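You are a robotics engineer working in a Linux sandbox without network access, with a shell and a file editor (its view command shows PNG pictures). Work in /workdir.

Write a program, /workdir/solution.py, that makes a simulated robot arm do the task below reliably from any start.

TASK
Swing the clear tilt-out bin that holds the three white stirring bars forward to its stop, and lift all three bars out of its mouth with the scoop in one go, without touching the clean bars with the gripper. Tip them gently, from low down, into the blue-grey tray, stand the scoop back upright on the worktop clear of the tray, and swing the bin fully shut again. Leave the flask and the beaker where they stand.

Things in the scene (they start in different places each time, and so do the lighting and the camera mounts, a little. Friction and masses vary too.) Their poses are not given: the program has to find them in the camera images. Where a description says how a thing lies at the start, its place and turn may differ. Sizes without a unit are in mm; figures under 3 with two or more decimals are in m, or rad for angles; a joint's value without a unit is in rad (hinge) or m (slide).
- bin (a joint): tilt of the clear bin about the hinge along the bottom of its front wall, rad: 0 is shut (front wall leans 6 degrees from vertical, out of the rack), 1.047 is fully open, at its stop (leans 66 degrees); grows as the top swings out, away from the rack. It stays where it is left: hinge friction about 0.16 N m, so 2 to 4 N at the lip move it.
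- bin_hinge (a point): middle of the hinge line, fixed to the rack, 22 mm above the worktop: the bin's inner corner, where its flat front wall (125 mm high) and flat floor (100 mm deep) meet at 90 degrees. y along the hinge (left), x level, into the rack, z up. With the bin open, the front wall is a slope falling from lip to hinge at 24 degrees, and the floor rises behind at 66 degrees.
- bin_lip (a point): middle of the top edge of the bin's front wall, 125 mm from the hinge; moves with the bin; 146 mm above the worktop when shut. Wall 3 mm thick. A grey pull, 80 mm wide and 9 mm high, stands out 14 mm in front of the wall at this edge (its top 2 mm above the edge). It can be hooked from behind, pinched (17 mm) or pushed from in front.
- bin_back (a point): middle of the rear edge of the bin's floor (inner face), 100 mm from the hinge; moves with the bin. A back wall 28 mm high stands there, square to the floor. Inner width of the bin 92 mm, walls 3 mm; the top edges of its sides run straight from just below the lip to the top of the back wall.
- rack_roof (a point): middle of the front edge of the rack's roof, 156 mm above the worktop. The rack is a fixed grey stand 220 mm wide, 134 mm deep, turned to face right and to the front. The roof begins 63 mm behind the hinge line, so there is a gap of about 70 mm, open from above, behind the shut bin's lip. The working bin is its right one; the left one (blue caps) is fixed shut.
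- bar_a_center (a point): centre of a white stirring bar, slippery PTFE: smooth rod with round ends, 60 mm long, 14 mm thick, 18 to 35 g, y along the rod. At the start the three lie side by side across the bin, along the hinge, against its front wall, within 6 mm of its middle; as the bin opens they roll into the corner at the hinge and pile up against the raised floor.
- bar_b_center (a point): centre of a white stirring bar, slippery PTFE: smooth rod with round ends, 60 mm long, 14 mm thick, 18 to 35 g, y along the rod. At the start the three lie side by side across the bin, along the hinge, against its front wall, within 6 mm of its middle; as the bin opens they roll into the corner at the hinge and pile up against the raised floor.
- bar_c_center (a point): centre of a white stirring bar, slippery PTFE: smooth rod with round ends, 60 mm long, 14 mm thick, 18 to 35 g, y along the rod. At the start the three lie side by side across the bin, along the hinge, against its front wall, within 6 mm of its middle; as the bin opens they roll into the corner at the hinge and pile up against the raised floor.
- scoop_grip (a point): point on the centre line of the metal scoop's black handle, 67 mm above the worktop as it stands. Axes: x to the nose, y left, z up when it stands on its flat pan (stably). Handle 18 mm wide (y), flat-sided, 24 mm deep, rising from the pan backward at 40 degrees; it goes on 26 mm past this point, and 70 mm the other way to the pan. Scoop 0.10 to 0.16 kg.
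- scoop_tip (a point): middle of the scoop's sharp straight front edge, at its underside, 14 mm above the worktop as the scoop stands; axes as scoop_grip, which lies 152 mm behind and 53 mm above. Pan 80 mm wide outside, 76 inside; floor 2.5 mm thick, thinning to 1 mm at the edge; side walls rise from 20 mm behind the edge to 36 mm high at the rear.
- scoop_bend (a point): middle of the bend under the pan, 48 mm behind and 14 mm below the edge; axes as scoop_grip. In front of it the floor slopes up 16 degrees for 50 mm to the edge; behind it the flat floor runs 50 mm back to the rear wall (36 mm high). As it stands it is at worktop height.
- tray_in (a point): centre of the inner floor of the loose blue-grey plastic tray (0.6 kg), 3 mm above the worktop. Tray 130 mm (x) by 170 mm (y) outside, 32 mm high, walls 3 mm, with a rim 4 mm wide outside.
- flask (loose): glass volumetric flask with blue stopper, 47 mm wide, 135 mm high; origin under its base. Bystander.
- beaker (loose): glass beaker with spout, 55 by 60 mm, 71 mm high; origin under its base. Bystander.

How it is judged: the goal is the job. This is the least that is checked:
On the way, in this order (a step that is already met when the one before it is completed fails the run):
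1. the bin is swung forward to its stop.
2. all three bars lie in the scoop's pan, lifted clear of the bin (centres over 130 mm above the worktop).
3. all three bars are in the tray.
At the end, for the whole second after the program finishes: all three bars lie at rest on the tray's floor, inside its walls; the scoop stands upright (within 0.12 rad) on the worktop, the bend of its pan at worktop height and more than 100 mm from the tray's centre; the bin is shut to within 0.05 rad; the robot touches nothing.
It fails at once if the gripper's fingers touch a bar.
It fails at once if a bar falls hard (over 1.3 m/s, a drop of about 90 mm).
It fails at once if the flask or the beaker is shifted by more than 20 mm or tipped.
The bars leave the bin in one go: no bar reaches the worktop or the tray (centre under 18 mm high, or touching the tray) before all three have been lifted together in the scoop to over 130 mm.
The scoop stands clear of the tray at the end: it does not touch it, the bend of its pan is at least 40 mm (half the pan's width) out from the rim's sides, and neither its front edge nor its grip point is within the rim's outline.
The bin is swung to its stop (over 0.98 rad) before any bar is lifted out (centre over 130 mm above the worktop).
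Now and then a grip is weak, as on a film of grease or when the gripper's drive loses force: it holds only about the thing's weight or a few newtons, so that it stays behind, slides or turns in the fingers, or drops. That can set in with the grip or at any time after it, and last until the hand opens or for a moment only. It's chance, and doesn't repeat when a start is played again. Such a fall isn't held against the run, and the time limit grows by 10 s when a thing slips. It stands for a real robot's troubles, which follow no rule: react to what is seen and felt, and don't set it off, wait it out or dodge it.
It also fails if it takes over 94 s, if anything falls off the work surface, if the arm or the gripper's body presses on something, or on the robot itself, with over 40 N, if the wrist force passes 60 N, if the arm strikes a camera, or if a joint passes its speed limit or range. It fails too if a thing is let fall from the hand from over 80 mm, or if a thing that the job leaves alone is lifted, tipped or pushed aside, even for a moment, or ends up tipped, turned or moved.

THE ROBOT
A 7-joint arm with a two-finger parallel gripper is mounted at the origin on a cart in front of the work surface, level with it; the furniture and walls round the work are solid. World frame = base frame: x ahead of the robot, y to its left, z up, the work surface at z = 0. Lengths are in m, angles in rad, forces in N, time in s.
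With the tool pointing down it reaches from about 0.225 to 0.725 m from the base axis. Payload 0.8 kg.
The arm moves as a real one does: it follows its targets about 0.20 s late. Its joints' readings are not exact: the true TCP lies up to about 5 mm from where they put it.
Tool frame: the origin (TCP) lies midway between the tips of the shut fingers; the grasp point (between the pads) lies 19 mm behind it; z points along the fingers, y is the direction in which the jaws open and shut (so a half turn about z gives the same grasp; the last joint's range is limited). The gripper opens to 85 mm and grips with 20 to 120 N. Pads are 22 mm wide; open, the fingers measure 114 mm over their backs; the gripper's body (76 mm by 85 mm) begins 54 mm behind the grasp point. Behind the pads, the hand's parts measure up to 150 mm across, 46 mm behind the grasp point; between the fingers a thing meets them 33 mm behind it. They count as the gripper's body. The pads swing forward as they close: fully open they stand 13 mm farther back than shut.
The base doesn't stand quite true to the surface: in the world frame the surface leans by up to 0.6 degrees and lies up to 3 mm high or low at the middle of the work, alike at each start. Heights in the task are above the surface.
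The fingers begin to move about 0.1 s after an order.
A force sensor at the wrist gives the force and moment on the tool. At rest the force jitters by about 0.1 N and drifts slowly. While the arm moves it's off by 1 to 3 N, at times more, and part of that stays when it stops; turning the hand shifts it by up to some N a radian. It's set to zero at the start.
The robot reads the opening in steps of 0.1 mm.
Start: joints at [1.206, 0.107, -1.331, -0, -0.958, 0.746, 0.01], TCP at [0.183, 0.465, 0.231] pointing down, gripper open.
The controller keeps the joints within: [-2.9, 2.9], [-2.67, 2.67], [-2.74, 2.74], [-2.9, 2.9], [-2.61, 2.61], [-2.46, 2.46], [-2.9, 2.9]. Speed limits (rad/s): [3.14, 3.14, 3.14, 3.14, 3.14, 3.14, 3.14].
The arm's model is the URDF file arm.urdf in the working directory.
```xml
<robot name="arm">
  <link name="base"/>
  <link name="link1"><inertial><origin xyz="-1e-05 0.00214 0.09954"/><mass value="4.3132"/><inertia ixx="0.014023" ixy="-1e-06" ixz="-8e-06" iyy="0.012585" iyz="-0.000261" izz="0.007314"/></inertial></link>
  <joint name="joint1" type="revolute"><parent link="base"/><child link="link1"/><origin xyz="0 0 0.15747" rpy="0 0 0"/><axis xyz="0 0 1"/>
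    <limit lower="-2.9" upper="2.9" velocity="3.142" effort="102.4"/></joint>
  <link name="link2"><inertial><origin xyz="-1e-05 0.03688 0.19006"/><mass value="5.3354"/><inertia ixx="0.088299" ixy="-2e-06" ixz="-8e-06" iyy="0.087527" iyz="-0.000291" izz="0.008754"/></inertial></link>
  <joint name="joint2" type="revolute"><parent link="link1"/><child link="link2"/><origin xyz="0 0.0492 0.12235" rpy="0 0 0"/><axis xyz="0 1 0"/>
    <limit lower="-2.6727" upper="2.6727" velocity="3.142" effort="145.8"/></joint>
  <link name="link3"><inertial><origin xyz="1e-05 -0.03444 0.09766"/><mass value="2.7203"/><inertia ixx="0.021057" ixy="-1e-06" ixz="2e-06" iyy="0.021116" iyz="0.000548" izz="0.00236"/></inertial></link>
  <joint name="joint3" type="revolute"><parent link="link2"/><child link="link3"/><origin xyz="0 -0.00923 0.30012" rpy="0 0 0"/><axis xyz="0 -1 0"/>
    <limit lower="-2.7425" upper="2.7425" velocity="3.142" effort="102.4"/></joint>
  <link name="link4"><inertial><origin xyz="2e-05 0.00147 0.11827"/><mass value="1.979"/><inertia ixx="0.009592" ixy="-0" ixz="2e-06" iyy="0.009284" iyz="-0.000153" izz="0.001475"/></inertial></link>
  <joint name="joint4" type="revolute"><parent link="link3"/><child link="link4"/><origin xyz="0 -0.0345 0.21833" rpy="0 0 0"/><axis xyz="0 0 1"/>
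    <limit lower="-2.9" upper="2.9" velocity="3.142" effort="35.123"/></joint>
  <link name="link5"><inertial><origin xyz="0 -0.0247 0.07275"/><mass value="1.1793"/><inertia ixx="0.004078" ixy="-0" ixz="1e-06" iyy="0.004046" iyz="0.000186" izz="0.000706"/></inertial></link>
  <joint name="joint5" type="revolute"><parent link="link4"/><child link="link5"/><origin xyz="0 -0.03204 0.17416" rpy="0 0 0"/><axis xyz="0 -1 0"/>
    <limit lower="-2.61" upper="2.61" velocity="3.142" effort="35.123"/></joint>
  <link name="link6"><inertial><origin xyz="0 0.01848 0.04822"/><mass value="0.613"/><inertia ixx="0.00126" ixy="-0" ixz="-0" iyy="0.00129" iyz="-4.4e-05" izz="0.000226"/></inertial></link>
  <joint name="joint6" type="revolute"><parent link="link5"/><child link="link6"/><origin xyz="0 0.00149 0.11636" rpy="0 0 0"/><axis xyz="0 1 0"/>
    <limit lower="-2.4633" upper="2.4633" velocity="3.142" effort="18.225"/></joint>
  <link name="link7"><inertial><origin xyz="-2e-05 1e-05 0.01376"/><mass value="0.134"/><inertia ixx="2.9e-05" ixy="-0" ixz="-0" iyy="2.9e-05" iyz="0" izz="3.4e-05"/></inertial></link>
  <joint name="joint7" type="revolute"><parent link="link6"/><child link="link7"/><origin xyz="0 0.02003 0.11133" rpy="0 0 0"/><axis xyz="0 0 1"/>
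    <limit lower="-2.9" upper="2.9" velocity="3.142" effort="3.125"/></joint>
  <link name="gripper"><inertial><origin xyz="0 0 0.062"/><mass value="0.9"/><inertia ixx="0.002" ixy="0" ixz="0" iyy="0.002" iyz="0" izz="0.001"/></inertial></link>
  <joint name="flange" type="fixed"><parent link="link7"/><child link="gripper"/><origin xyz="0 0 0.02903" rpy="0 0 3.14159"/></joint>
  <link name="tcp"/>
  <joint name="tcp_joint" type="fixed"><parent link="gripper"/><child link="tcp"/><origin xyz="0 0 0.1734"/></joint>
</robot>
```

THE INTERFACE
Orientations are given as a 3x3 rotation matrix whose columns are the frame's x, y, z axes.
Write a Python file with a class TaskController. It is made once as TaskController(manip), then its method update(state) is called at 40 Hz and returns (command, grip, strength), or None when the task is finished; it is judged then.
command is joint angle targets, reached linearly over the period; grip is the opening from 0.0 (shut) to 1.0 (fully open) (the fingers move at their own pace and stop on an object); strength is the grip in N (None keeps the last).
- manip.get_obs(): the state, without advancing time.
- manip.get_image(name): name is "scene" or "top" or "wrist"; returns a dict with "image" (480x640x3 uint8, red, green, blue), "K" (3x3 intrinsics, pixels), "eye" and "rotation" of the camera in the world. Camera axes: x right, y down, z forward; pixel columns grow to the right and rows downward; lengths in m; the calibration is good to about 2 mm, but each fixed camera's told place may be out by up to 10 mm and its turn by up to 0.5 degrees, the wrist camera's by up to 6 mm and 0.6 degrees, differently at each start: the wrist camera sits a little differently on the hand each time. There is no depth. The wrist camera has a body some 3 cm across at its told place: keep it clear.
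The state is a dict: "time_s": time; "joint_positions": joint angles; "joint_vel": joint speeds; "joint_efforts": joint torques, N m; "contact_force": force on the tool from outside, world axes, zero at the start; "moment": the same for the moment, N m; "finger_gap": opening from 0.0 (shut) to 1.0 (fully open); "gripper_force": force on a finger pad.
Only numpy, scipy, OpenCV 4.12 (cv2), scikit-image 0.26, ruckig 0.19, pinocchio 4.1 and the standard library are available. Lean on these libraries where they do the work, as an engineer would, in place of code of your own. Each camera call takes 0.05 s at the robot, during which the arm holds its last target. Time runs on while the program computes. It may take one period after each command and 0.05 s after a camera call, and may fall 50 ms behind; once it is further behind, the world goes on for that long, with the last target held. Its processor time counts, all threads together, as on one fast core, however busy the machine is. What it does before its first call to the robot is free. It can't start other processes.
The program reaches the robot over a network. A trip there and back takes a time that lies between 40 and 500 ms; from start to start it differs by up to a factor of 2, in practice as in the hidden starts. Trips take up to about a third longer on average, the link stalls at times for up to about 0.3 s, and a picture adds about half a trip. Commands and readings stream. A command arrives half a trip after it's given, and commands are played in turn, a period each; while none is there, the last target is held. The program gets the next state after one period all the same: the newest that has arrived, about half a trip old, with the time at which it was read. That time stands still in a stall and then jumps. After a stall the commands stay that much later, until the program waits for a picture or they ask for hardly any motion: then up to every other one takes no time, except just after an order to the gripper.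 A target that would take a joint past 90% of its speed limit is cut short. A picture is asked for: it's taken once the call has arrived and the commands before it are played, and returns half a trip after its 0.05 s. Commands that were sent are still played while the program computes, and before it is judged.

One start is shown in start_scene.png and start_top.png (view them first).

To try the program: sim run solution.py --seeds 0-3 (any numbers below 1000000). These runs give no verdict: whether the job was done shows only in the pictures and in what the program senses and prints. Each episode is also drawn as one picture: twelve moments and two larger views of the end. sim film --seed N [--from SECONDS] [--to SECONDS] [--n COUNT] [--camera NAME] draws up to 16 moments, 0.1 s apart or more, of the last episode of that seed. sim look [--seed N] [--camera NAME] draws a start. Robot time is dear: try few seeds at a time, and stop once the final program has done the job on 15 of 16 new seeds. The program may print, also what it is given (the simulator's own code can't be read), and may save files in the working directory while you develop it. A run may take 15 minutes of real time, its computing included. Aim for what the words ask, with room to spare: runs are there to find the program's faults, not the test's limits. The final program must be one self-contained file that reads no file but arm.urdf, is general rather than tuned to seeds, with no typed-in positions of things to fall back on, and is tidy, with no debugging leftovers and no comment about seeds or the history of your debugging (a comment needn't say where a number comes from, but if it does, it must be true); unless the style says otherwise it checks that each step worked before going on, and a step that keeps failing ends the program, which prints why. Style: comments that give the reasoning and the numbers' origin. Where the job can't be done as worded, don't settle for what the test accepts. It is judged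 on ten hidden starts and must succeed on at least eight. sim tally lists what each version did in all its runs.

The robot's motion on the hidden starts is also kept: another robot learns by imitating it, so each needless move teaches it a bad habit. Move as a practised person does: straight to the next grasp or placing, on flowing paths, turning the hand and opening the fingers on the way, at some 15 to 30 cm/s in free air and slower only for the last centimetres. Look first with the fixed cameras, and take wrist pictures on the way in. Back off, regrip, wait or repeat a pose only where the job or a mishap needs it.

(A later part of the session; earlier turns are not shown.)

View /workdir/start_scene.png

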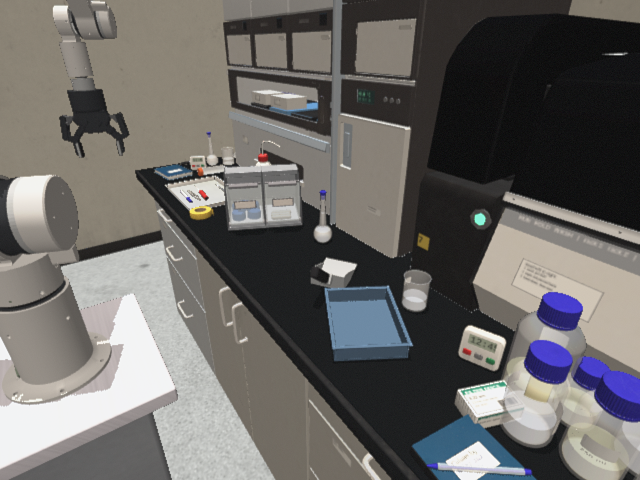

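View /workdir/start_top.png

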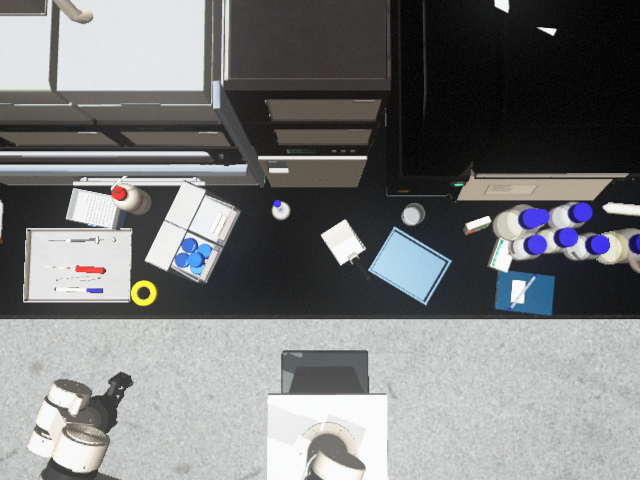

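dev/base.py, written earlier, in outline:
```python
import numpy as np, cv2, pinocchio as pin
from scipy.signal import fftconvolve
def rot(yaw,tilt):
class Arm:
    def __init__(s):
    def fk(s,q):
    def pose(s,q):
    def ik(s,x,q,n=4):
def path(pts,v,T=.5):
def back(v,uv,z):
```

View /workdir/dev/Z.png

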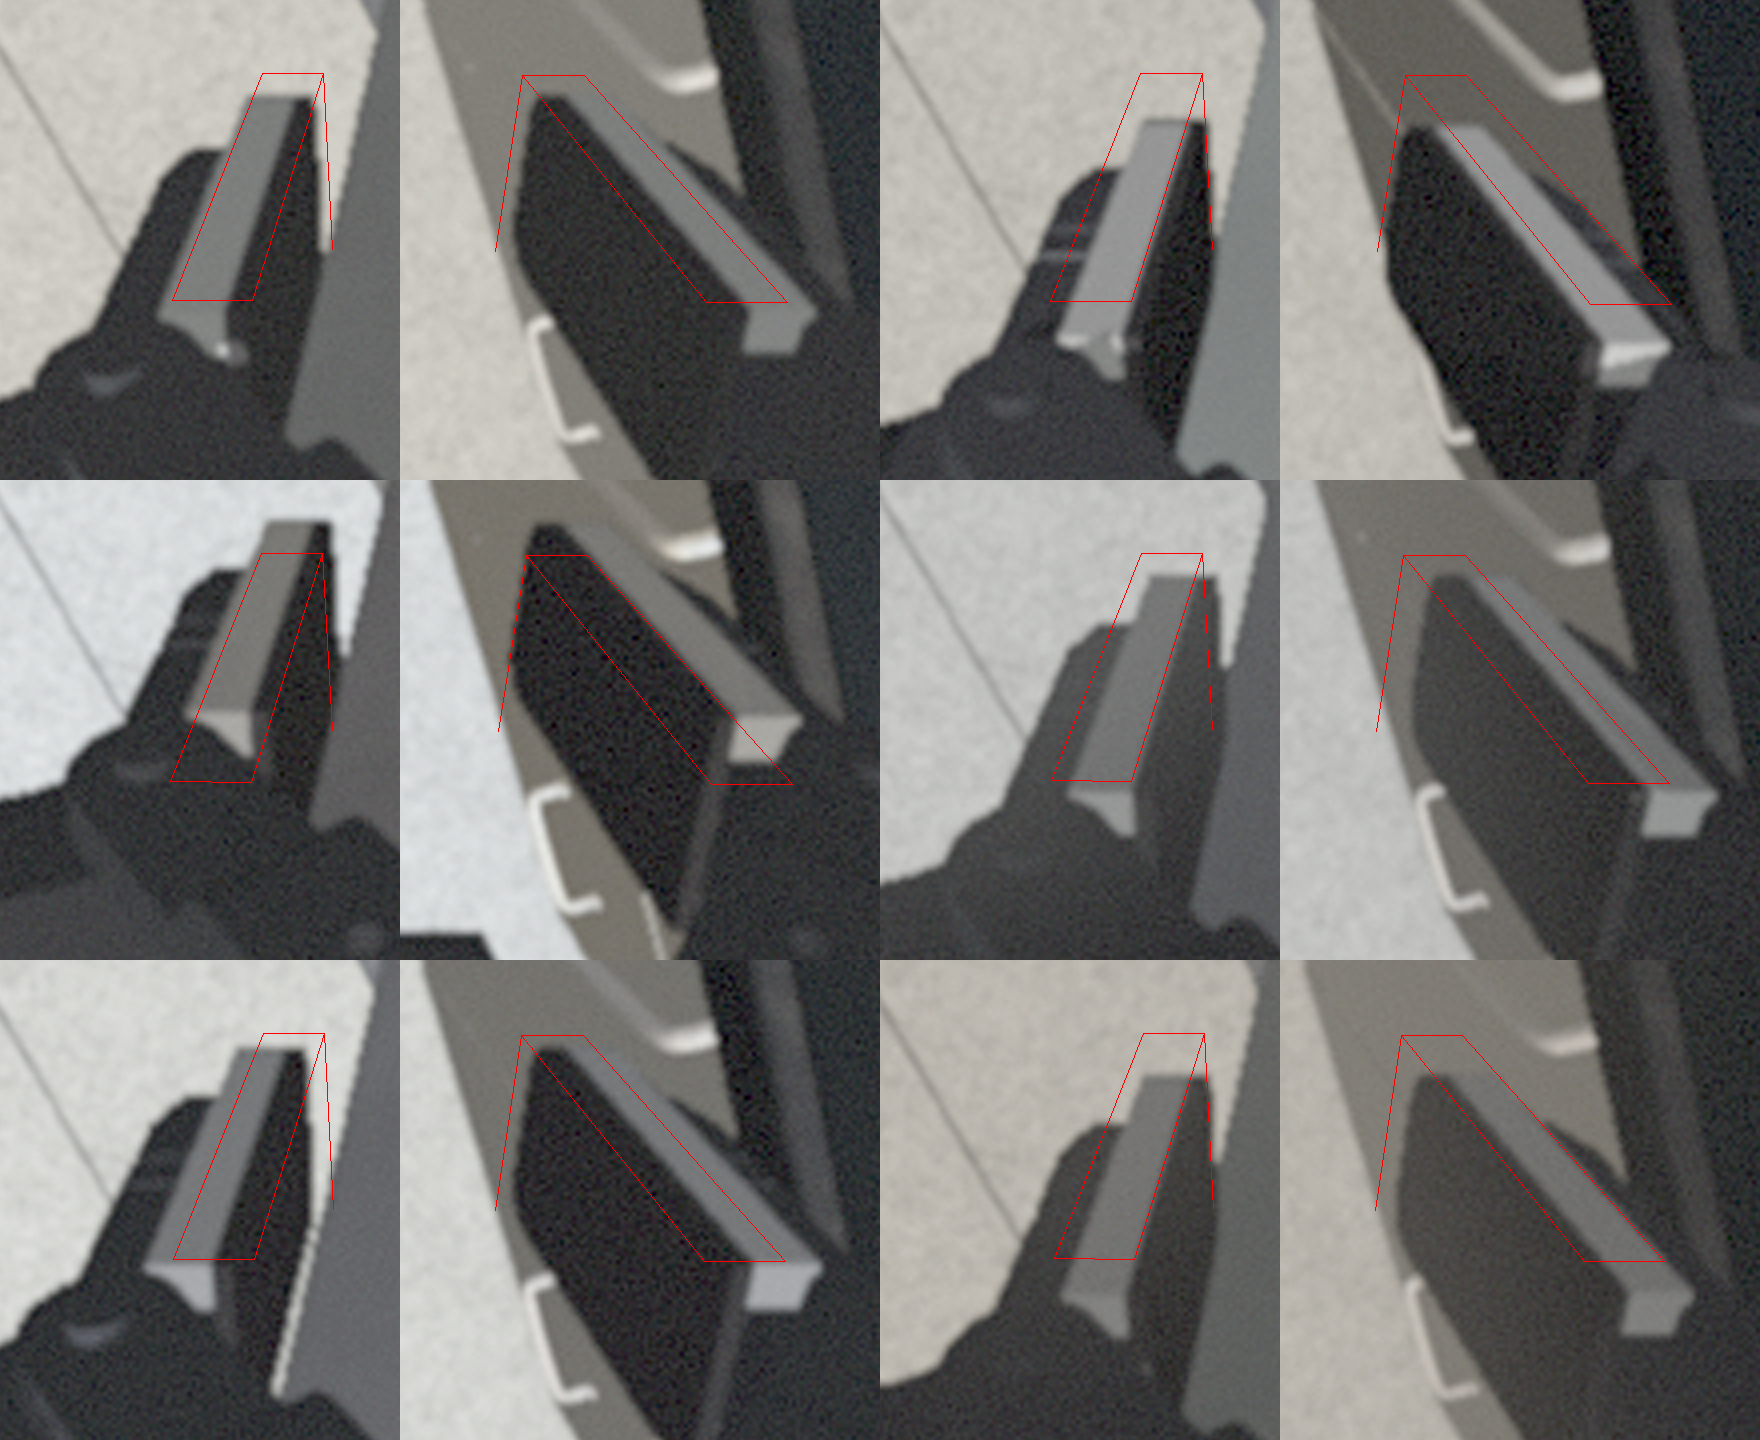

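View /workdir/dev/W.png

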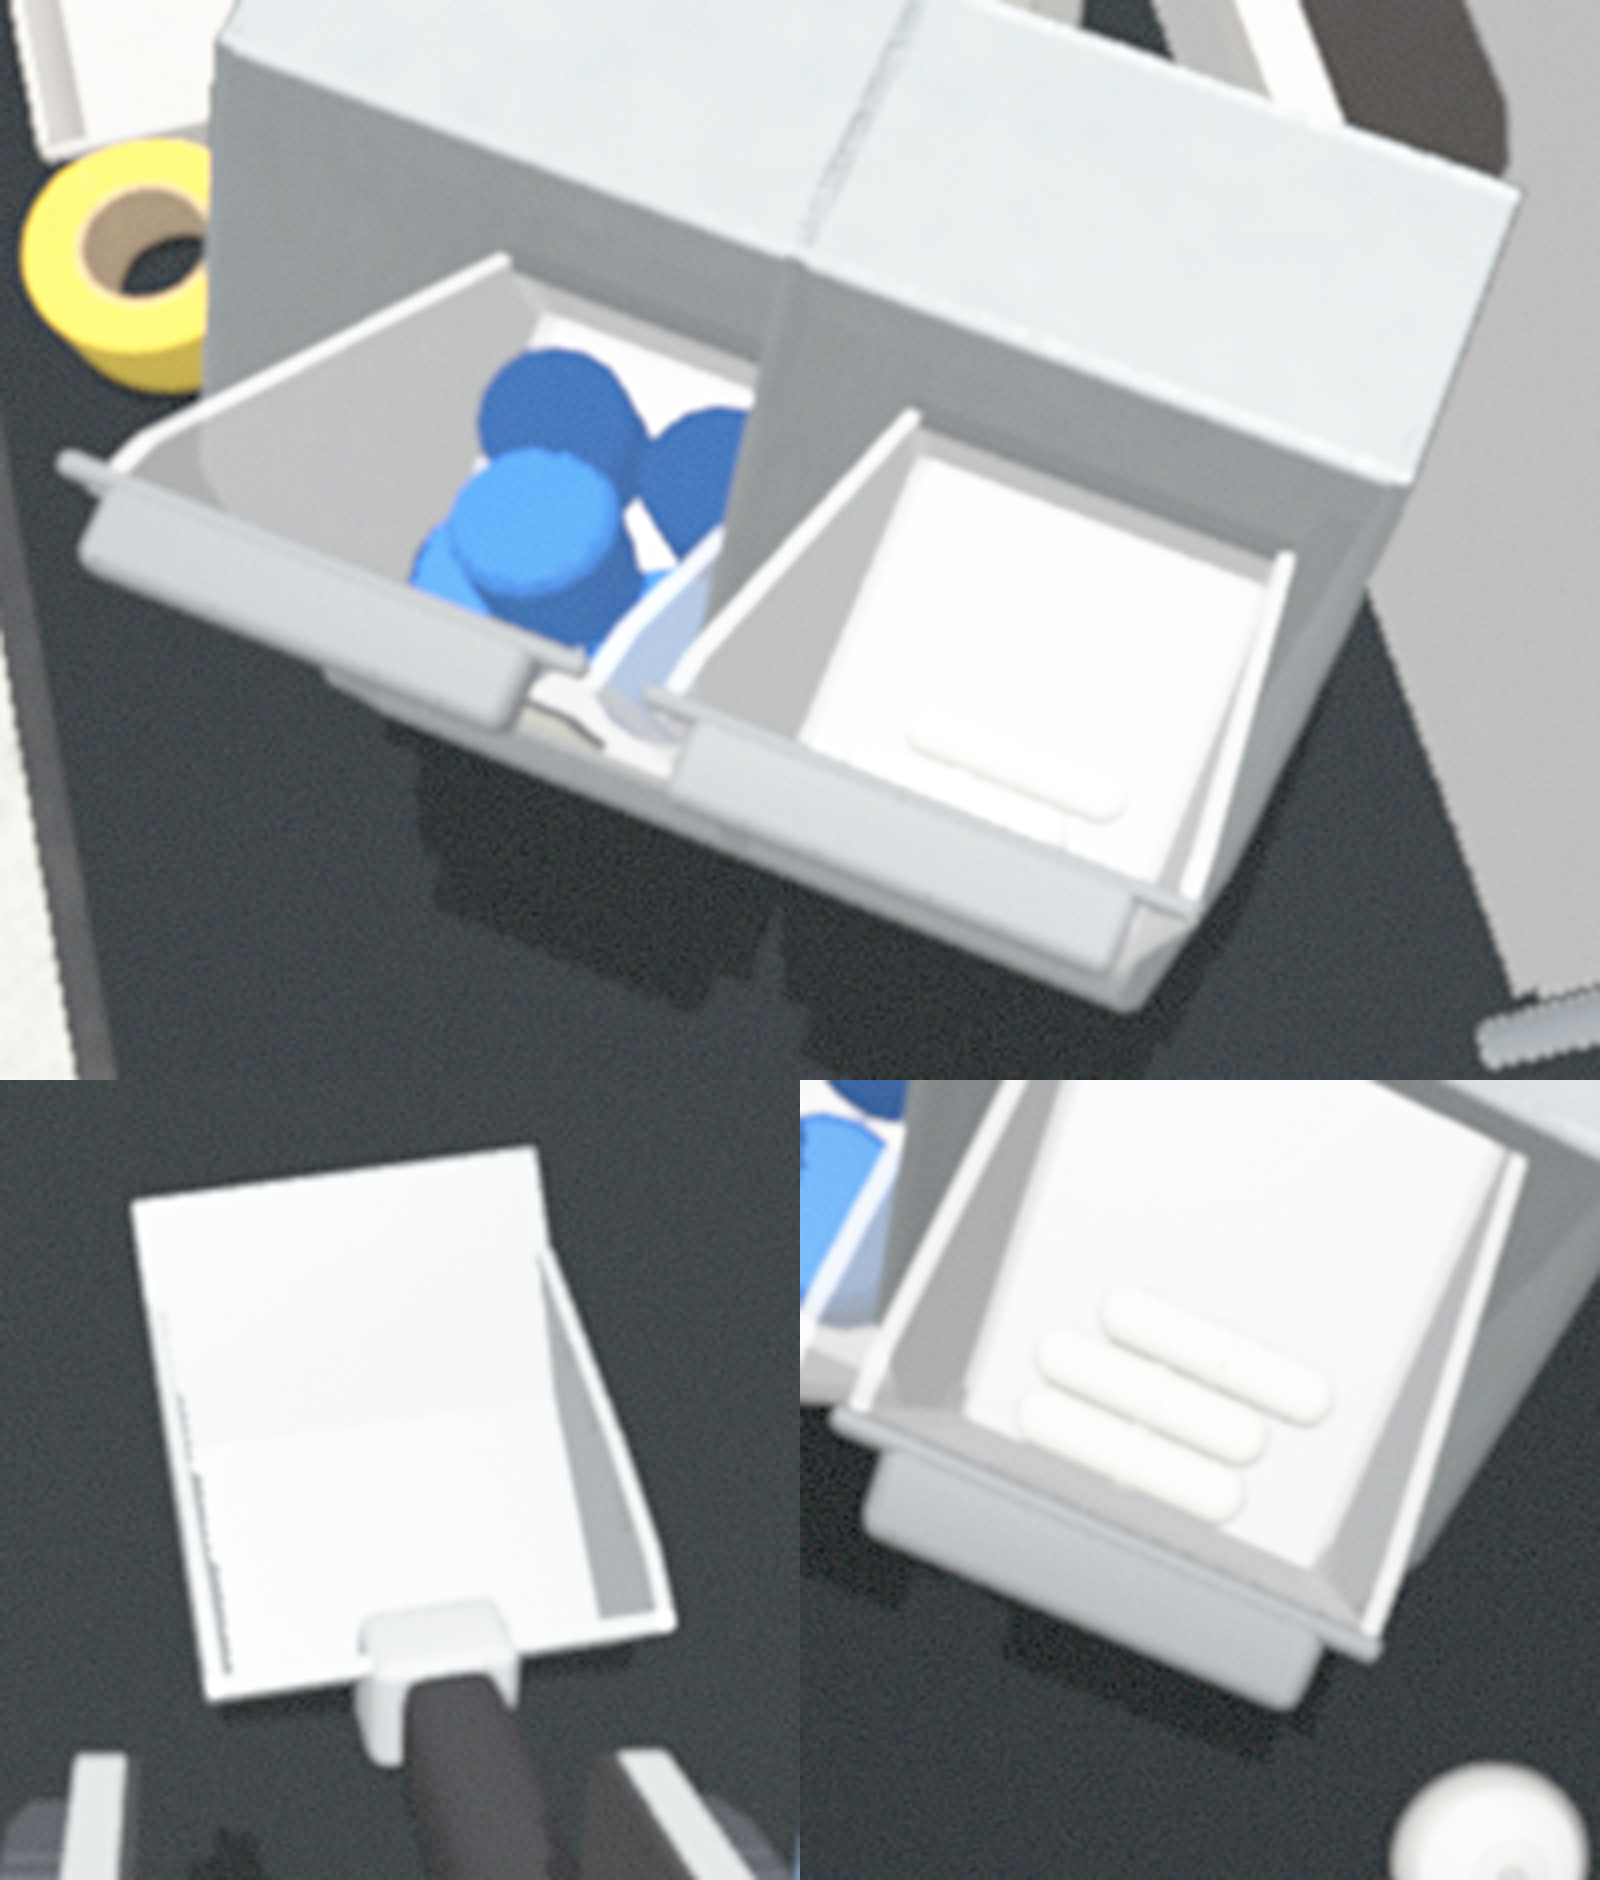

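```bash
cd /workdir; cat > dev/vis.py <<'E'
import numpy as np, cv2
from scipy.spatial.transform import Rotation
MM=1e-3
def rz(a):
    c,s=np.cos(a),np.sin(a);return np.array([[c,-s,0],[s,c,0],[0,0,1.]])
def ry(a):
    c,s=np.cos(a),np.sin(a);return np.array([[c,0,s],[0,1.,0],[-s,0,c]])
class View:
    def __init__(self, shot, shift=(0,0,0)):
        self.rgb, self.K, self.R = shot["image"], np.asarray(shot["K"]), np.asarray(shot["rotation"])
        self.eye = np.asarray(shot["eye"]) + self.R @ shift
        self.grey = cv2.GaussianBlur(cv2.cvtColor(self.rgb, cv2.COLOR_RGB2GRAY).astype(np.float32), (0, 0), 0.7)
    def project(self, points):
        c = (points - self.eye) @ (self.R @ self.K.T)
        return c[..., :2] / np.maximum(c[..., 2:], 1e-3)
    def on_plane(self, pixels, z):
        pixels=np.asarray(pixels,float)
        rays = np.concatenate([pixels, np.ones_like(pixels[..., :1])], -1) @ (self.R @ np.linalg.inv(self.K)).T
        return self.eye + rays * (z - self.eye[2]) / rays[..., 2:]
    def sample(self, pixels, image=None):
        pixels = pixels.astype(np.float32)
        return cv2.remap(self.grey if image is None else image, pixels[..., 0], pixels[..., 1], cv2.INTER_LINEAR, borderMode=cv2.BORDER_REPLICATE)
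class Edges:
    def __init__(self, segments, step):
        rows = []
        for a, b, sign in segments:
            a, b = np.array(a, float), np.array(b, float)
            length = np.linalg.norm(b - a)
            n = max(2, round(length / step))
            for t in (np.arange(n) + 0.7) / (n + 0.4):
                p = a + t * (b - a)
                rows.append(np.r_[p * MM, (p + (b - a) / length) * MM, sign])
        rows = np.array(rows)
        self.points, self.sign = np.stack([rows[:, :3], rows[:, 3:6]]), rows[:, 6]
def normals(px):
    t = px[..., 1, :, :] - px[..., 0, :, :]
    t /= np.linalg.norm(t, axis=-1, keepdims=True) + 1e-9
    return px[..., 0, :, :], np.stack([t[..., 1], -t[..., 0]], -1)
def contrast(view, uv, n, sign, offsets, gap):
    at = uv[..., None, :] + n[..., None, :] * offsets[:, None]
    d = gap * n[..., None, :]
    shape = at.shape[:-1]
    at, d = at.reshape(-1, shape[-2]*shape[-1], 2), np.broadcast_to(d, at.shape).reshape(-1, shape[-2]*shape[-1], 2)
    c = (view.sample(at + d) - view.sample(at - d)).reshape(shape)
    return np.where(sign[:, None] == 0, np.abs(c), c * sign[:, None])
def search(view, place, sign, candidates, gap):
    uv, n = normals(view.project(np.array([place(c) for c in candidates])))
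    c = contrast(view, uv, n, sign, np.zeros(1), gap)[..., 0]
    score = np.tanh(c / 25).mean(1)
    return np.array(candidates[int(score.argmax())], float), score.max()
def fit(view, place, sign, x, prior, sigma, reaches):
    x, sigma = np.array(x, float), np.array(sigma, float)
    for reach in reaches:
        uv, n = normals(view.project(place(x)))
        offsets = np.arange(-reach - 1, reach + 1.01, 0.5)
        c = contrast(view, uv, n, sign, offsets, 0.8)
        mid = c[:, 1:-1]
        peaks = (mid >= c[:, :-2]) & (mid > c[:, 2:]) & (mid > 4)
        merit = np.where(peaks, np.sqrt(np.abs(mid)) * np.exp(-(offsets[1:-1] / reach) ** 2), 0)
        k, rows = merit.argmax(1) + 1, np.arange(len(uv))
        lo, top, hi = c[rows, k - 1], c[rows, k], c[rows, k + 1]
        inside = ((uv > 2) & (uv < [637, 477])).all(1)
        found = peaks.any(1) & inside
        shift = np.where(found, offsets[k] + 0.25 * (hi - lo) / np.maximum(2 * top - lo - hi, 1e-3), 0)
        J = np.column_stack([((view.project(place(x + d)[0]) - uv) * n).sum(1) for d in np.diag(sigma) * 0.01]) / 0.01
        step = np.zeros(len(x))
        for _ in range(4):
            w = found * np.clip(top / 15, 0, 1) / (1 + ((shift - J @ step) / (0.3 * reach)) ** 2)
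            step = np.linalg.solve(J.T * w @ J + np.eye(len(x)), J.T @ (w * shift) + (prior - x) / sigma)
        x = x + step * sigma
    hit = found & (np.abs(shift - J @ step) < 1.2)
    fit.dbg=(uv,n,shift,found,hit,shift-J@step)
    return x, hit.sum() / max(inside.sum(), 0.5 * len(uv))
def draw(view,k=3,box=None,pad=15):
    uv,n,shift,found,hit,_=fit.dbg
    im=cv2.resize((255*(view.rgb/255.)**.6).astype('uint8'),None,fx=k,fy=k,interpolation=cv2.INTER_CUBIC)
    for p,h in zip(uv,hit): cv2.circle(im,tuple(((p+.5)*k).astype(int).tolist()),1,(0,200,0) if h else (255,0,0),-1)
    if box is not None:
        c=(uv.max(0)+uv.min(0))/2
        im=cv2.getRectSubPix(im,(box[0]*k,box[1]*k),tuple((c*k).tolist()))
    return im
def mont(L,c,f):
    while len(L)%c: L.append(L[0]*0)
    cv2.imwrite(f,np.vstack([np.hstack(L[i:i+c]) for i in range(0,len(L),c)])[...,::-1])
E
cat > dev/t1.py <<'E'
import sys,pickle,time,itertools;sys.path.insert(0,'dev')
from base import *;from vis import *
np.set_printoptions(suppress=True,precision=2,linewidth=170)
a=Arm()
l,im=pickle.load(open('dev/data/ex1.pkl','rb'))
ts=np.array([s['time_s'] for s,q in l])
for v,t in zip(im,(3.65,5.83,7.42,9.63,10.93)):
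    p,R=a.fk(l[min(len(l)-1,np.searchsorted(ts,t+.05))][0]['joint_positions']);print(R.T@(v['eye']-p)*1e3,Rotation.from_matrix(R.T@v['rotation']).as_rotvec()*1e3)
v=im[1];p,R=a.fk(l[np.searchsorted(ts,5.83)][0]['joint_positions']);cp=R.T@(v['eye']-p);cR=R.T@v['rotation'];print(cp*1e3,cR.round(5).tolist())
Y0,Y1,Y2,Z0,Z1=42.6,44,50,-13,-50.5
# sign +1: brighter on the left of a->b as seen in image
seg=[((11,-Y2,Z0),(11,-Y0,Z0),1),((11,-Y0,Z0),(-11,-Y0,Z0),1),((11,-Y1,Z0),(11,-Y1,Z1),-1),((11,-Y2,Z0-12),(11,-Y2,Z1),1),
 ((11,Y0,Z0),(11,Y1+1,Z0),1),((-11,Y0,Z0),(11,Y0,Z0),1),((-11,Y0,Z0-25),(-11,Y0,Z0),1),((11,Y1,Z0),(11,Y1,Z1),1),((11,Y2,Z0-18),(11,Y2,Z1),-1)]
E=Edges(seg,2);L=[];X=[];RES=[]
for i in range(16):
    d=pickle.load(open(f'dev/data/s{i}.pkl','rb'));t=time.time()
    V=View(dict(d['wrist'],eye=cp,rotation=cR))
    pl=lambda x:E.points-cR@x
    g=np.arange(-7.5,8,1.5)*MM
    x,sc=search(V,pl,E.sign,list(itertools.product(g,g,g[1::2])),2)
    x,q=fit(V,pl,E.sign,x,np.zeros(3),[.005]*3,(4,3,2,2));print(i,d['top']['eye'].round(4)*1e3,x*1e3,sc,q,time.time()-t);X.append(x);RES.append(np.where(fit.dbg[3],fit.dbg[5],np.nan))
    if i<10:L.append(draw(V,3,(320,100)))
print(np.mean(X,0)*1e3,np.std(X,0)*1e3);print(np.nanmedian(RES,0))
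mont(L,2,'dev/Z.png')
E
python3 dev/t1.py
```

View /workdir/dev/Z.png

```text
[  82.85  -19.04 -142.32] [-253.86 -255.27 1553.94]
[  82.84  -19.03 -142.33] [-253.84 -255.26 1553.97]
[  83.08  -19.1  -142.34] [-254.54 -255.55 1553.48]
[  83.    -19.12 -142.33] [-253.82 -255.2  1553.59]
[  82.79  -19.04 -142.21] [-253.85 -255.33 1554.  ]
[  82.85  -19.03 -142.31] [[0.00163, -0.94782, -0.31882], [1.0, 0.00192, -0.00059], [0.00117, -0.31881, 0.94782]]
0 [ 479.3   21.3 1450.9] [-0.07  0.52  3.14] 0.8696518459624883 0.6831683168316832 0.018383502960205078
1 [ 464.5   21.5 1456.9] [-0.49 -3.74 -0.58] 0.9107629676956436 0.6633663366336634 0.015213251113891602
2 [ 474.6   30.7 1423.5] [ 4.13 -1.67  1.42] 0.8561267468689578 0.6633663366336634 0.011694669723510742
3 [ 479.8   39.9 1431. ] [-1.85 -2.42  1.04] 0.7712840614021397 0.6336633663366337 0.013728141784667969
4 [ 453.4   28.  1449.6] [-1.15  5.11 -0.17] 0.9162624550421066 0.7029702970297029 0.012930631637573242
5 [ 459.4   10.3 1453.5] [-1.69 -0.38  4.86] 0.8339275377785752 0.6435643564356436 0.01502370834350586
6 [ 477.6   28.3 1418.3] [ 0.07  3.42 -3.42] 0.8076804384211516 0.6336633663366337 0.01150369644165039
7 [ 474.9   37.5 1421.2] [1.83 0.37 2.5 ] 0.825354838572341 0.6534653465346535 0.013247966766357422
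8 [ 466.3   21.9 1454.8] [ 3.81 -2.19 -1.65] 0.8106437309329297 0.6237623762376238 0.011544942855834961
9 [ 453.5   25.4 1449.4] [-2.12  0.3   2.48] 0.6284251630615305 0.6534653465346535 0.01139378547668457
10 [ 452.2   32.5 1445.4] [ 2.41 -1.43  2.28] 0.8319283516446986 0.6633663366336634 0.012269735336303711
11 [ 452.    26.2 1423.2] [-1.39 -3.64 -1.71] 0.9599225906671821 0.6534653465346535 0.011314153671264648
12 [ 455.9   20.8 1453.5] [0.62 1.57 4.8 ] 0.7284405484834834 0.6831683168316832 0.012962818145751953
13 [ 452.5   27.1 1423.6] [-1.21 -1.92  0.99] 0.7740175419853055 0.6732673267326733 0.010507822036743164
14 [ 477.    15.2 1433.5] [-2.69 -0.3   3.72] 0.8651463982321581 0.6633663366336634 0.011841297149658203
15 [ 459.    11.7 1423.9] [5.6  0.74 4.75] 0.7876827973134649 0.6732673267326733 0.011612176895141602
[ 0.36 -0.35  1.53] [2.41 2.32 2.43]
[-0.21 -2.48 -2.39  1.25 -0.36 -0.76 -0.36 -0.46 -0.18 -0.29 -0.47 -0.55 -0.15 -0.21 -0.52  1.37 -0.1  -0.14 -0.11 -0.1  -0.13 -0.12 -0.11 -0.09 -0.08 -0.06 -0.04 -0.12
 -0.02 -0.03 -0.01  0.02  0.07  0.1   1.78  2.2   2.02  2.11  2.19  2.21  2.3   2.32  2.33  2.32  2.38  2.5   2.53 -2.36 -2.62 -1.23 -0.3   0.04  0.28  0.3   0.28  0.25
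  0.25  0.39 -0.14 -1.09 -0.4  -0.35 -0.41 -0.32 -0.37 -0.41 -0.44 -0.44 -0.43 -0.32 -0.5  -1.06 -2.5  -0.65 -0.09  0.02 -0.05  0.02  0.02 -0.01  0.05  0.14  0.02  0.08
  0.14  0.09  0.2   0.11  0.33  0.32  0.33 -1.5  -1.54 -1.6  -1.49 -1.6  -1.52 -1.56 -1.62 -1.69 -1.98]
```

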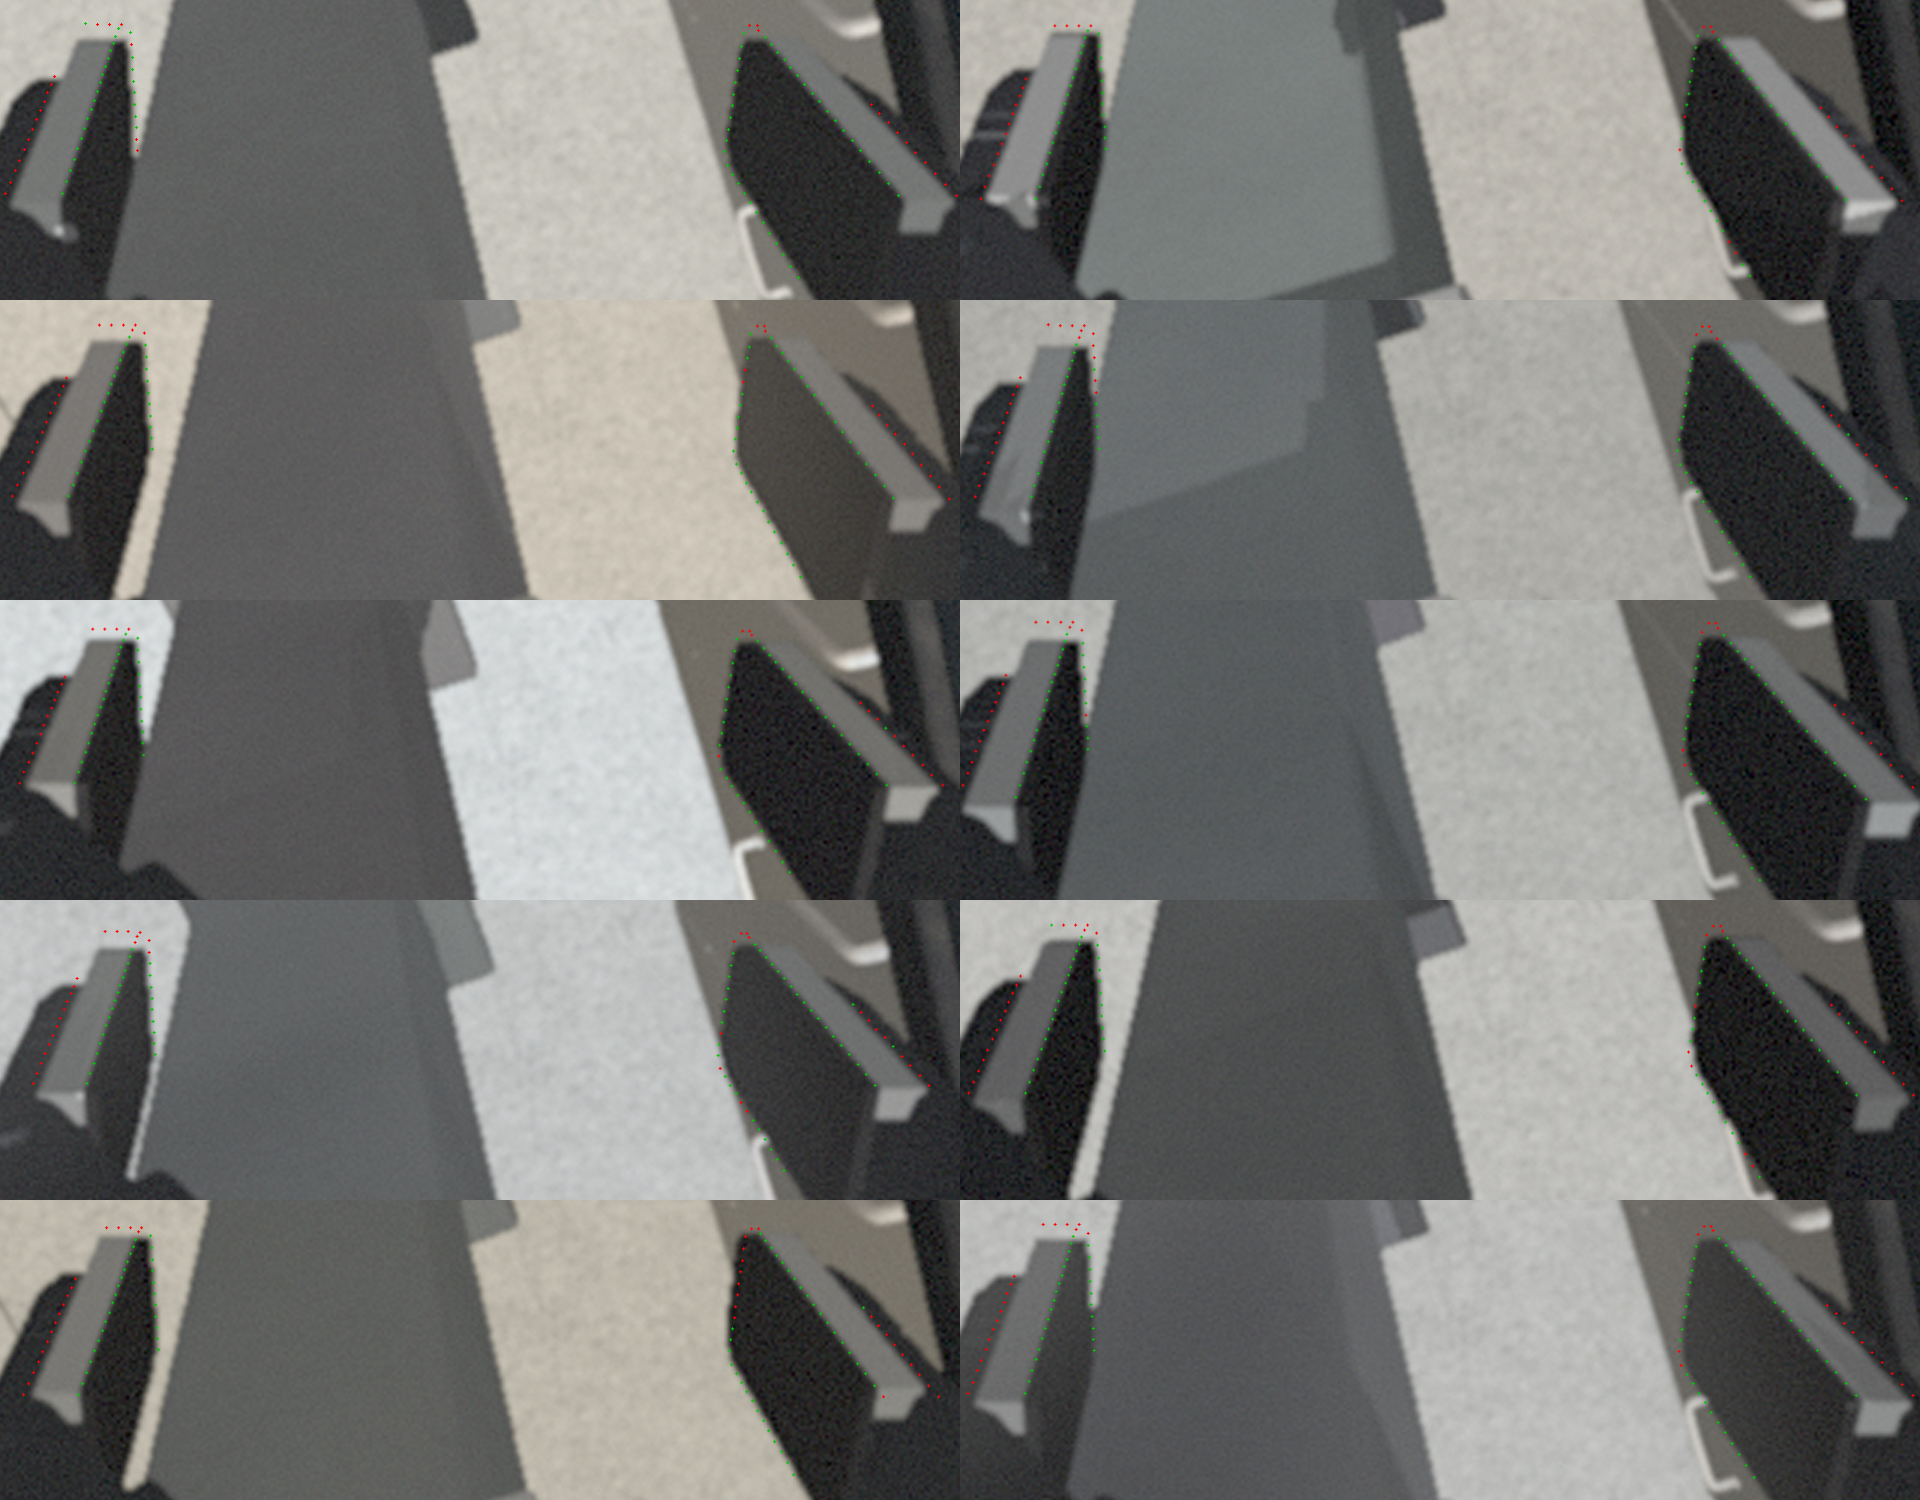

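```bash
cd /workdir; cat > dev/t1.py <<'E'
import sys,pickle,time,itertools;sys.path.insert(0,'dev')
from base import *;from vis import *
np.set_printoptions(suppress=True,precision=2,linewidth=170)
cp=np.array([82.85,-19.03,-142.32])*MM;cR=Rotation.from_rotvec([-.25385,-.25527,1.55396]).as_matrix()
def seg(X,Y0,Y1,Y2,Z0,Z1):
 return [((X,-Y2,Z0),(X,-Y0,Z0),1),((X,-Y0,Z0),(-X,-Y0,Z0),1),((X,-Y1,Z0),(X,-Y1,Z1),-1),((X,-Y2,Z0-12),(X,-Y2,Z1),1),
 ((X,Y0,Z0),(X,Y1+1,Z0),1),((-X,Y0,Z0),(X,Y0,Z0),1),((-X,Y0,Z0-25),(-X,Y0,Z0),1),((X,Y1,Z0),(X,Y1,Z1),1),((X,Y2,Z0-18),(X,Y2,Z1),-1),((X,Y1,Z1),(X,Y2,Z1),0)]
g0=np.array([10,42.5,44,49.3,-13.5,-50.5])
def pts(g):
    r=[]
    for (a,b,s),n in zip(seg(*g),(8,10,14,8,4,10,10,14,6,5)):
        a,b=np.array(a),np.array(b)
        for t in (np.arange(n)+.7)/(n+.4): p=a+t*(b-a);r.append(np.r_[p*MM,(p+(b-a)/np.linalg.norm(b-a))*MM,s])
    r=np.array(r);return np.stack([r[:,:3],r[:,3:6]]),r[:,6]
for it in range(3):
  L=[];X=[];RES=[];P,S=pts(g0)
  for i in range(16):
    d=pickle.load(open(f'dev/data/s{i}.pkl','rb'));t=time.time()
    V=View(dict(d['wrist'],eye=cp,rotation=cR))
    g=np.arange(-7.5,8,1.5)*MM
    x,sc=search(V,lambda x:P-cR@x,S,list(itertools.product(g,g,g[1::2])),2)
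    x,q=fit(V,lambda x:pts(x[3:])[0]-cR@x[:3],S,np.r_[x,g0],np.r_[0,0,0,g0],[.005]*3+[1,.01,1,1,.01,1],(5,4,3,2,2));X.append(x);RES.append(np.where(fit.dbg[3],fit.dbg[5],np.nan))
    if it==2:print(x[:3]*1e3,x[3:],q)
    if i<10:L.append(draw(V,3,(320,100)))
  X=np.array(X);g0=np.median(X[:,3:],0);print(g0,np.mean(X[:,:3],0)*1e3,np.std(X[:,:3],0)*1e3)
print(np.nanmedian(RES,0))
mont(L,2,'dev/Z.png')
E
python3 dev/t1.py
```

```text
[ 10.45  42.5   44.58  49.8  -13.5  -50.26] [ 0.17 -1.08  2.79] [2.4  2.3  2.45]
[ 10.44  42.5   44.6   49.84 -13.5  -49.91] [ 0.1  -1.22  2.61] [2.43 2.26 2.6 ]
[-0.23 -0.47  5.57] [ 10.64  42.5   44.36  49.59 -13.5  -49.08] 0.8089887640449438
[-0.64 -4.03 -0.51] [ 10.44  42.5   44.53  49.82 -13.5  -50.06] 0.898876404494382
[ 3.89 -2.83  3.1 ] [ 10.41  42.5   44.73  49.95 -13.5  -49.69] 0.7752808988764045
[-2.09 -3.93  4.77] [ 10.63  42.5   44.38  49.63 -13.5  -50.2 ] 0.7640449438202247
[-1.4   4.54  0.22] [ 10.47  42.5   44.66  49.91 -13.5  -48.05] 0.8876404494382022
[-1.93 -1.66  7.72] [ 10.57  42.5   44.47  49.67 -13.5  -50.52] 0.7640449438202247
[-0.14  2.52 -1.29] [ 10.62  42.5   44.4   49.53 -13.5  -48.09] 0.7752808988764045
[ 1.6  -0.39  3.76] [ 10.39  42.5   44.63  49.87 -13.5  -49.51] 0.8202247191011236
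[ 3.64 -2.76 -0.74] [ 10.4   42.5   44.54  49.78 -13.5  -49.62] 0.8089887640449438
[-2.47 -0.62  2.96] [ 10.39  42.5   44.84  49.98 -13.5  -47.88] 0.898876404494382
[ 2.24 -1.75  1.94] [ 10.32  42.5   44.75  50.   -13.5  -48.63] 0.9325842696629213
[-1.59 -4.06 -1.72] [ 10.23  42.5   44.79  50.1  -13.5  -49.25] 0.9325842696629213
[-0.19  0.41  2.35] [  9.96  42.5   45.88  51.26 -13.5  -48.31] 0.8764044943820225
[-1.44 -3.02  3.1 ] [ 10.68  42.5   44.44  49.57 -13.5  -49.3 ] 0.8314606741573034
[-2.94 -1.02  4.1 ] [ 10.44  42.5   44.69  49.87 -13.5  -49.85] 0.8651685393258427
[ 5.37 -0.19  5.86] [ 10.47  42.5   44.69  49.87 -13.5  -49.41] 0.8426966292134831
[ 10.44  42.5   44.64  49.87 -13.5  -49.35] [ 0.1  -1.2   2.57] [2.43 2.3  2.69]
[-0.15 -0.06 -0.04 -0.03 -0.1  -0.25 -0.34 -0.52 -0.49 -0.22 -0.21 -0.01 -0.14 -0.37 -0.2  -0.03 -0.23 -0.66 -0.2  -0.08 -0.02 -0.05  0.   -0.02 -0.03  0.    0.03  0.04
 -0.01  0.02  0.07  0.33  0.05  0.05  0.08  0.05  0.13  0.12  0.1   0.21  0.27  0.24 -0.28 -1.75  0.49  1.66  1.7   1.85  1.82  1.41  1.25  1.38  1.52  0.83  0.11  0.01
 -0.04  0.06 -0.06  0.01 -0.02  0.02 -0.02 -0.08 -0.17 -0.08 -0.08 -0.09 -0.08  0.03  0.04  0.09  0.06  0.08  0.14  0.16  0.15 -0.17  0.18  0.28  0.17  0.27  0.24 -0.06
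 -0.02  0.24  0.29  0.23  0.8 ]
```

```bash
cd /workdir; cat > dev/t1.py <<'E'
import sys,pickle,time,itertools;sys.path.insert(0,'dev')
from base import *;from vis import *
from scipy.optimize import least_squares
np.set_printoptions(suppress=True,precision=2,linewidth=170)
cp=np.array([82.85,-19.03,-142.32])*MM;cR=Rotation.from_rotvec([-.25385,-.25527,1.55396]).as_matrix()
def seg(X,Xf,Y0,Y1,Y2,Z0,Z1):
 return [((X,-Y2,Z0),(X,-Y0,Z0),1),((X,-Y0,Z0),(-Xf,-Y0,Z0),1),((X,-Y1,Z0),(X,-Y1,Z1),-1),((X,-Y2,Z0-12),(X,-Y2,Z1),1),
 ((X,Y0,Z0),(X,Y1+1,Z0),1),((-Xf,Y0,Z0),(X,Y0,Z0),1),((-Xf,Y0,Z0-25),(-Xf,Y0,Z0),1),((X,Y1,Z0),(X,Y1,Z1),1),((X,Y2,Z0-18),(X,Y2,Z1),-1)]
g0=np.array([10.4,10.4,42.5,44.5,49.8,-15,-51])
def pts(g):
    r=[]
    for (a,b,s),n in zip(seg(*g),(8,10,14,8,4,10,10,14,6)):
        a,b=np.array(a),np.array(b)
        for t in (np.arange(n)+.7)/(n+.4): p=a+t*(b-a);r.append(np.r_[p*MM,(p+(b-a)/np.linalg.norm(b-a))*MM,s])
    r=np.array(r);return np.stack([r[:,:3],r[:,3:6]]),r[:,6]
Vs=[View(dict(pickle.load(open(f'dev/data/s{i}.pkl','rb'))['wrist'],eye=cp,rotation=cR)) for i in range(16)]
for it in range(3):
  L=[];X=[];M=[];P,S=pts(g0);Q=[];RES=[]
  for V in Vs:
    g=np.arange(-7.5,8,1.5)*MM
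    x,sc=search(V,lambda x:P-cR@x,S,list(itertools.product(g,g,g[1::2])),2)
    x,q=fit(V,lambda x:P-cR@x,S,x,np.zeros(3),[.005]*3,(5,4,3,3));X.append(x);Q.append(q)
    uv,n,sh,f,h,r=fit.dbg;M.append((uv+n*sh[:,None],n,f));L.append(draw(V,3,(320,100)));RES.append(np.where(f,r,np.nan))
  def res(z):
    P=pts(z[:7])[0][0];o=[]
    for V,(m,n,f),x in zip(Vs,M,z[7:].reshape(-1,3)): o.append((((V.project(P-cR@x*MM)-m)*n).sum(1))[f])
    return np.r_[np.concatenate(o),z[7:].reshape(-1,3).mean(0)*10]
  r=least_squares(res,np.r_[g0,np.ravel(X)*1e3],loss='soft_l1',f_scale=.5);g0=r.x[:7];print(g0,np.mean(X,0)*1e3,np.std(X,0)*1e3,np.round(Q,2))
print(np.array(X)*1e3,np.nanmedian(RES,0));mont(L[:10],2,'dev/Z.png')
E
python3 dev/t1.py
```

```text
[ 7.33e+00  1.28e+01  4.37e+01  2.16e+05  2.05e+05 -1.17e+01  5.66e+09] [ 0.19 -0.62  1.47] [2.43 2.28 2.66] [0.87 0.9  0.86 0.81 0.87 0.83 0.82 0.86 0.87 0.89 0.92 0.89 0.87 0.88 0.92 0.89]
[ 7.33e+00  1.28e+01  4.37e+01  2.16e+05  2.05e+05 -1.17e+01  5.66e+09] [ 0.04  0.19 -0.24] [2.51 2.33 2.64] [0.42 0.36 0.39 0.42 0.39 0.4  0.35 0.38 0.4  0.4  0.39 0.36 0.42 0.4  0.42 0.4 ]
[ 7.33e+00  1.28e+01  4.37e+01  2.16e+05  2.05e+05 -1.17e+01  5.66e+09] [ 0.04  0.19 -0.24] [2.51 2.33 2.64] [0.42 0.36 0.39 0.42 0.39 0.4  0.35 0.38 0.4  0.4  0.39 0.36 0.42 0.4  0.42 0.4 ]
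[[-0.25  1.14  1.85]
 [-1.   -3.41 -2.6 ]
 [ 4.   -0.93 -0.43]
 [-2.03 -1.8  -0.08]
 [-1.61  5.6  -2.12]
 [-1.97  0.16  3.54]
 [-0.15  4.08 -5.03]
 [ 1.52  1.03  0.77]
 [ 3.74 -0.89 -4.42]
 [-2.64  0.7   0.66]
 [ 1.93 -1.07  0.16]
 [-1.96 -3.22 -3.83]
 [ 0.39  2.08  3.39]
 [-1.54 -1.59 -0.7 ]
 [-3.25 -0.05  1.82]
 [ 5.41  1.26  3.08]] [  nan   nan   nan   nan   nan   nan   nan   nan -0.25  0.02  0.05 -0.03  0.1  -0.09  0.09  0.25  0.15 -0.03   nan   nan   nan   nan   nan   nan   nan   nan   nan   nan
   nan   nan   nan   nan   nan   nan   nan   nan   nan   nan   nan   nan   nan   nan   nan   nan -1.2  -0.42 -0.05  0.13  0.15  0.23  0.1   0.16  0.22 -0.3   0.08  0.03
  0.09  0.03  0.06  0.04 -0.04  0.11 -0.07 -0.92 -2.76   nan   nan   nan   nan   nan   nan   nan   nan   nan   nan   nan   nan   nan   nan   nan   nan   nan   nan   nan]
/workdir/dev/t1.py:29: RuntimeWarning: All-NaN slice encountered
  print(np.array(X)*1e3,np.nanmedian(RES,0));mont(L[:10],2,'dev/Z.png')
```

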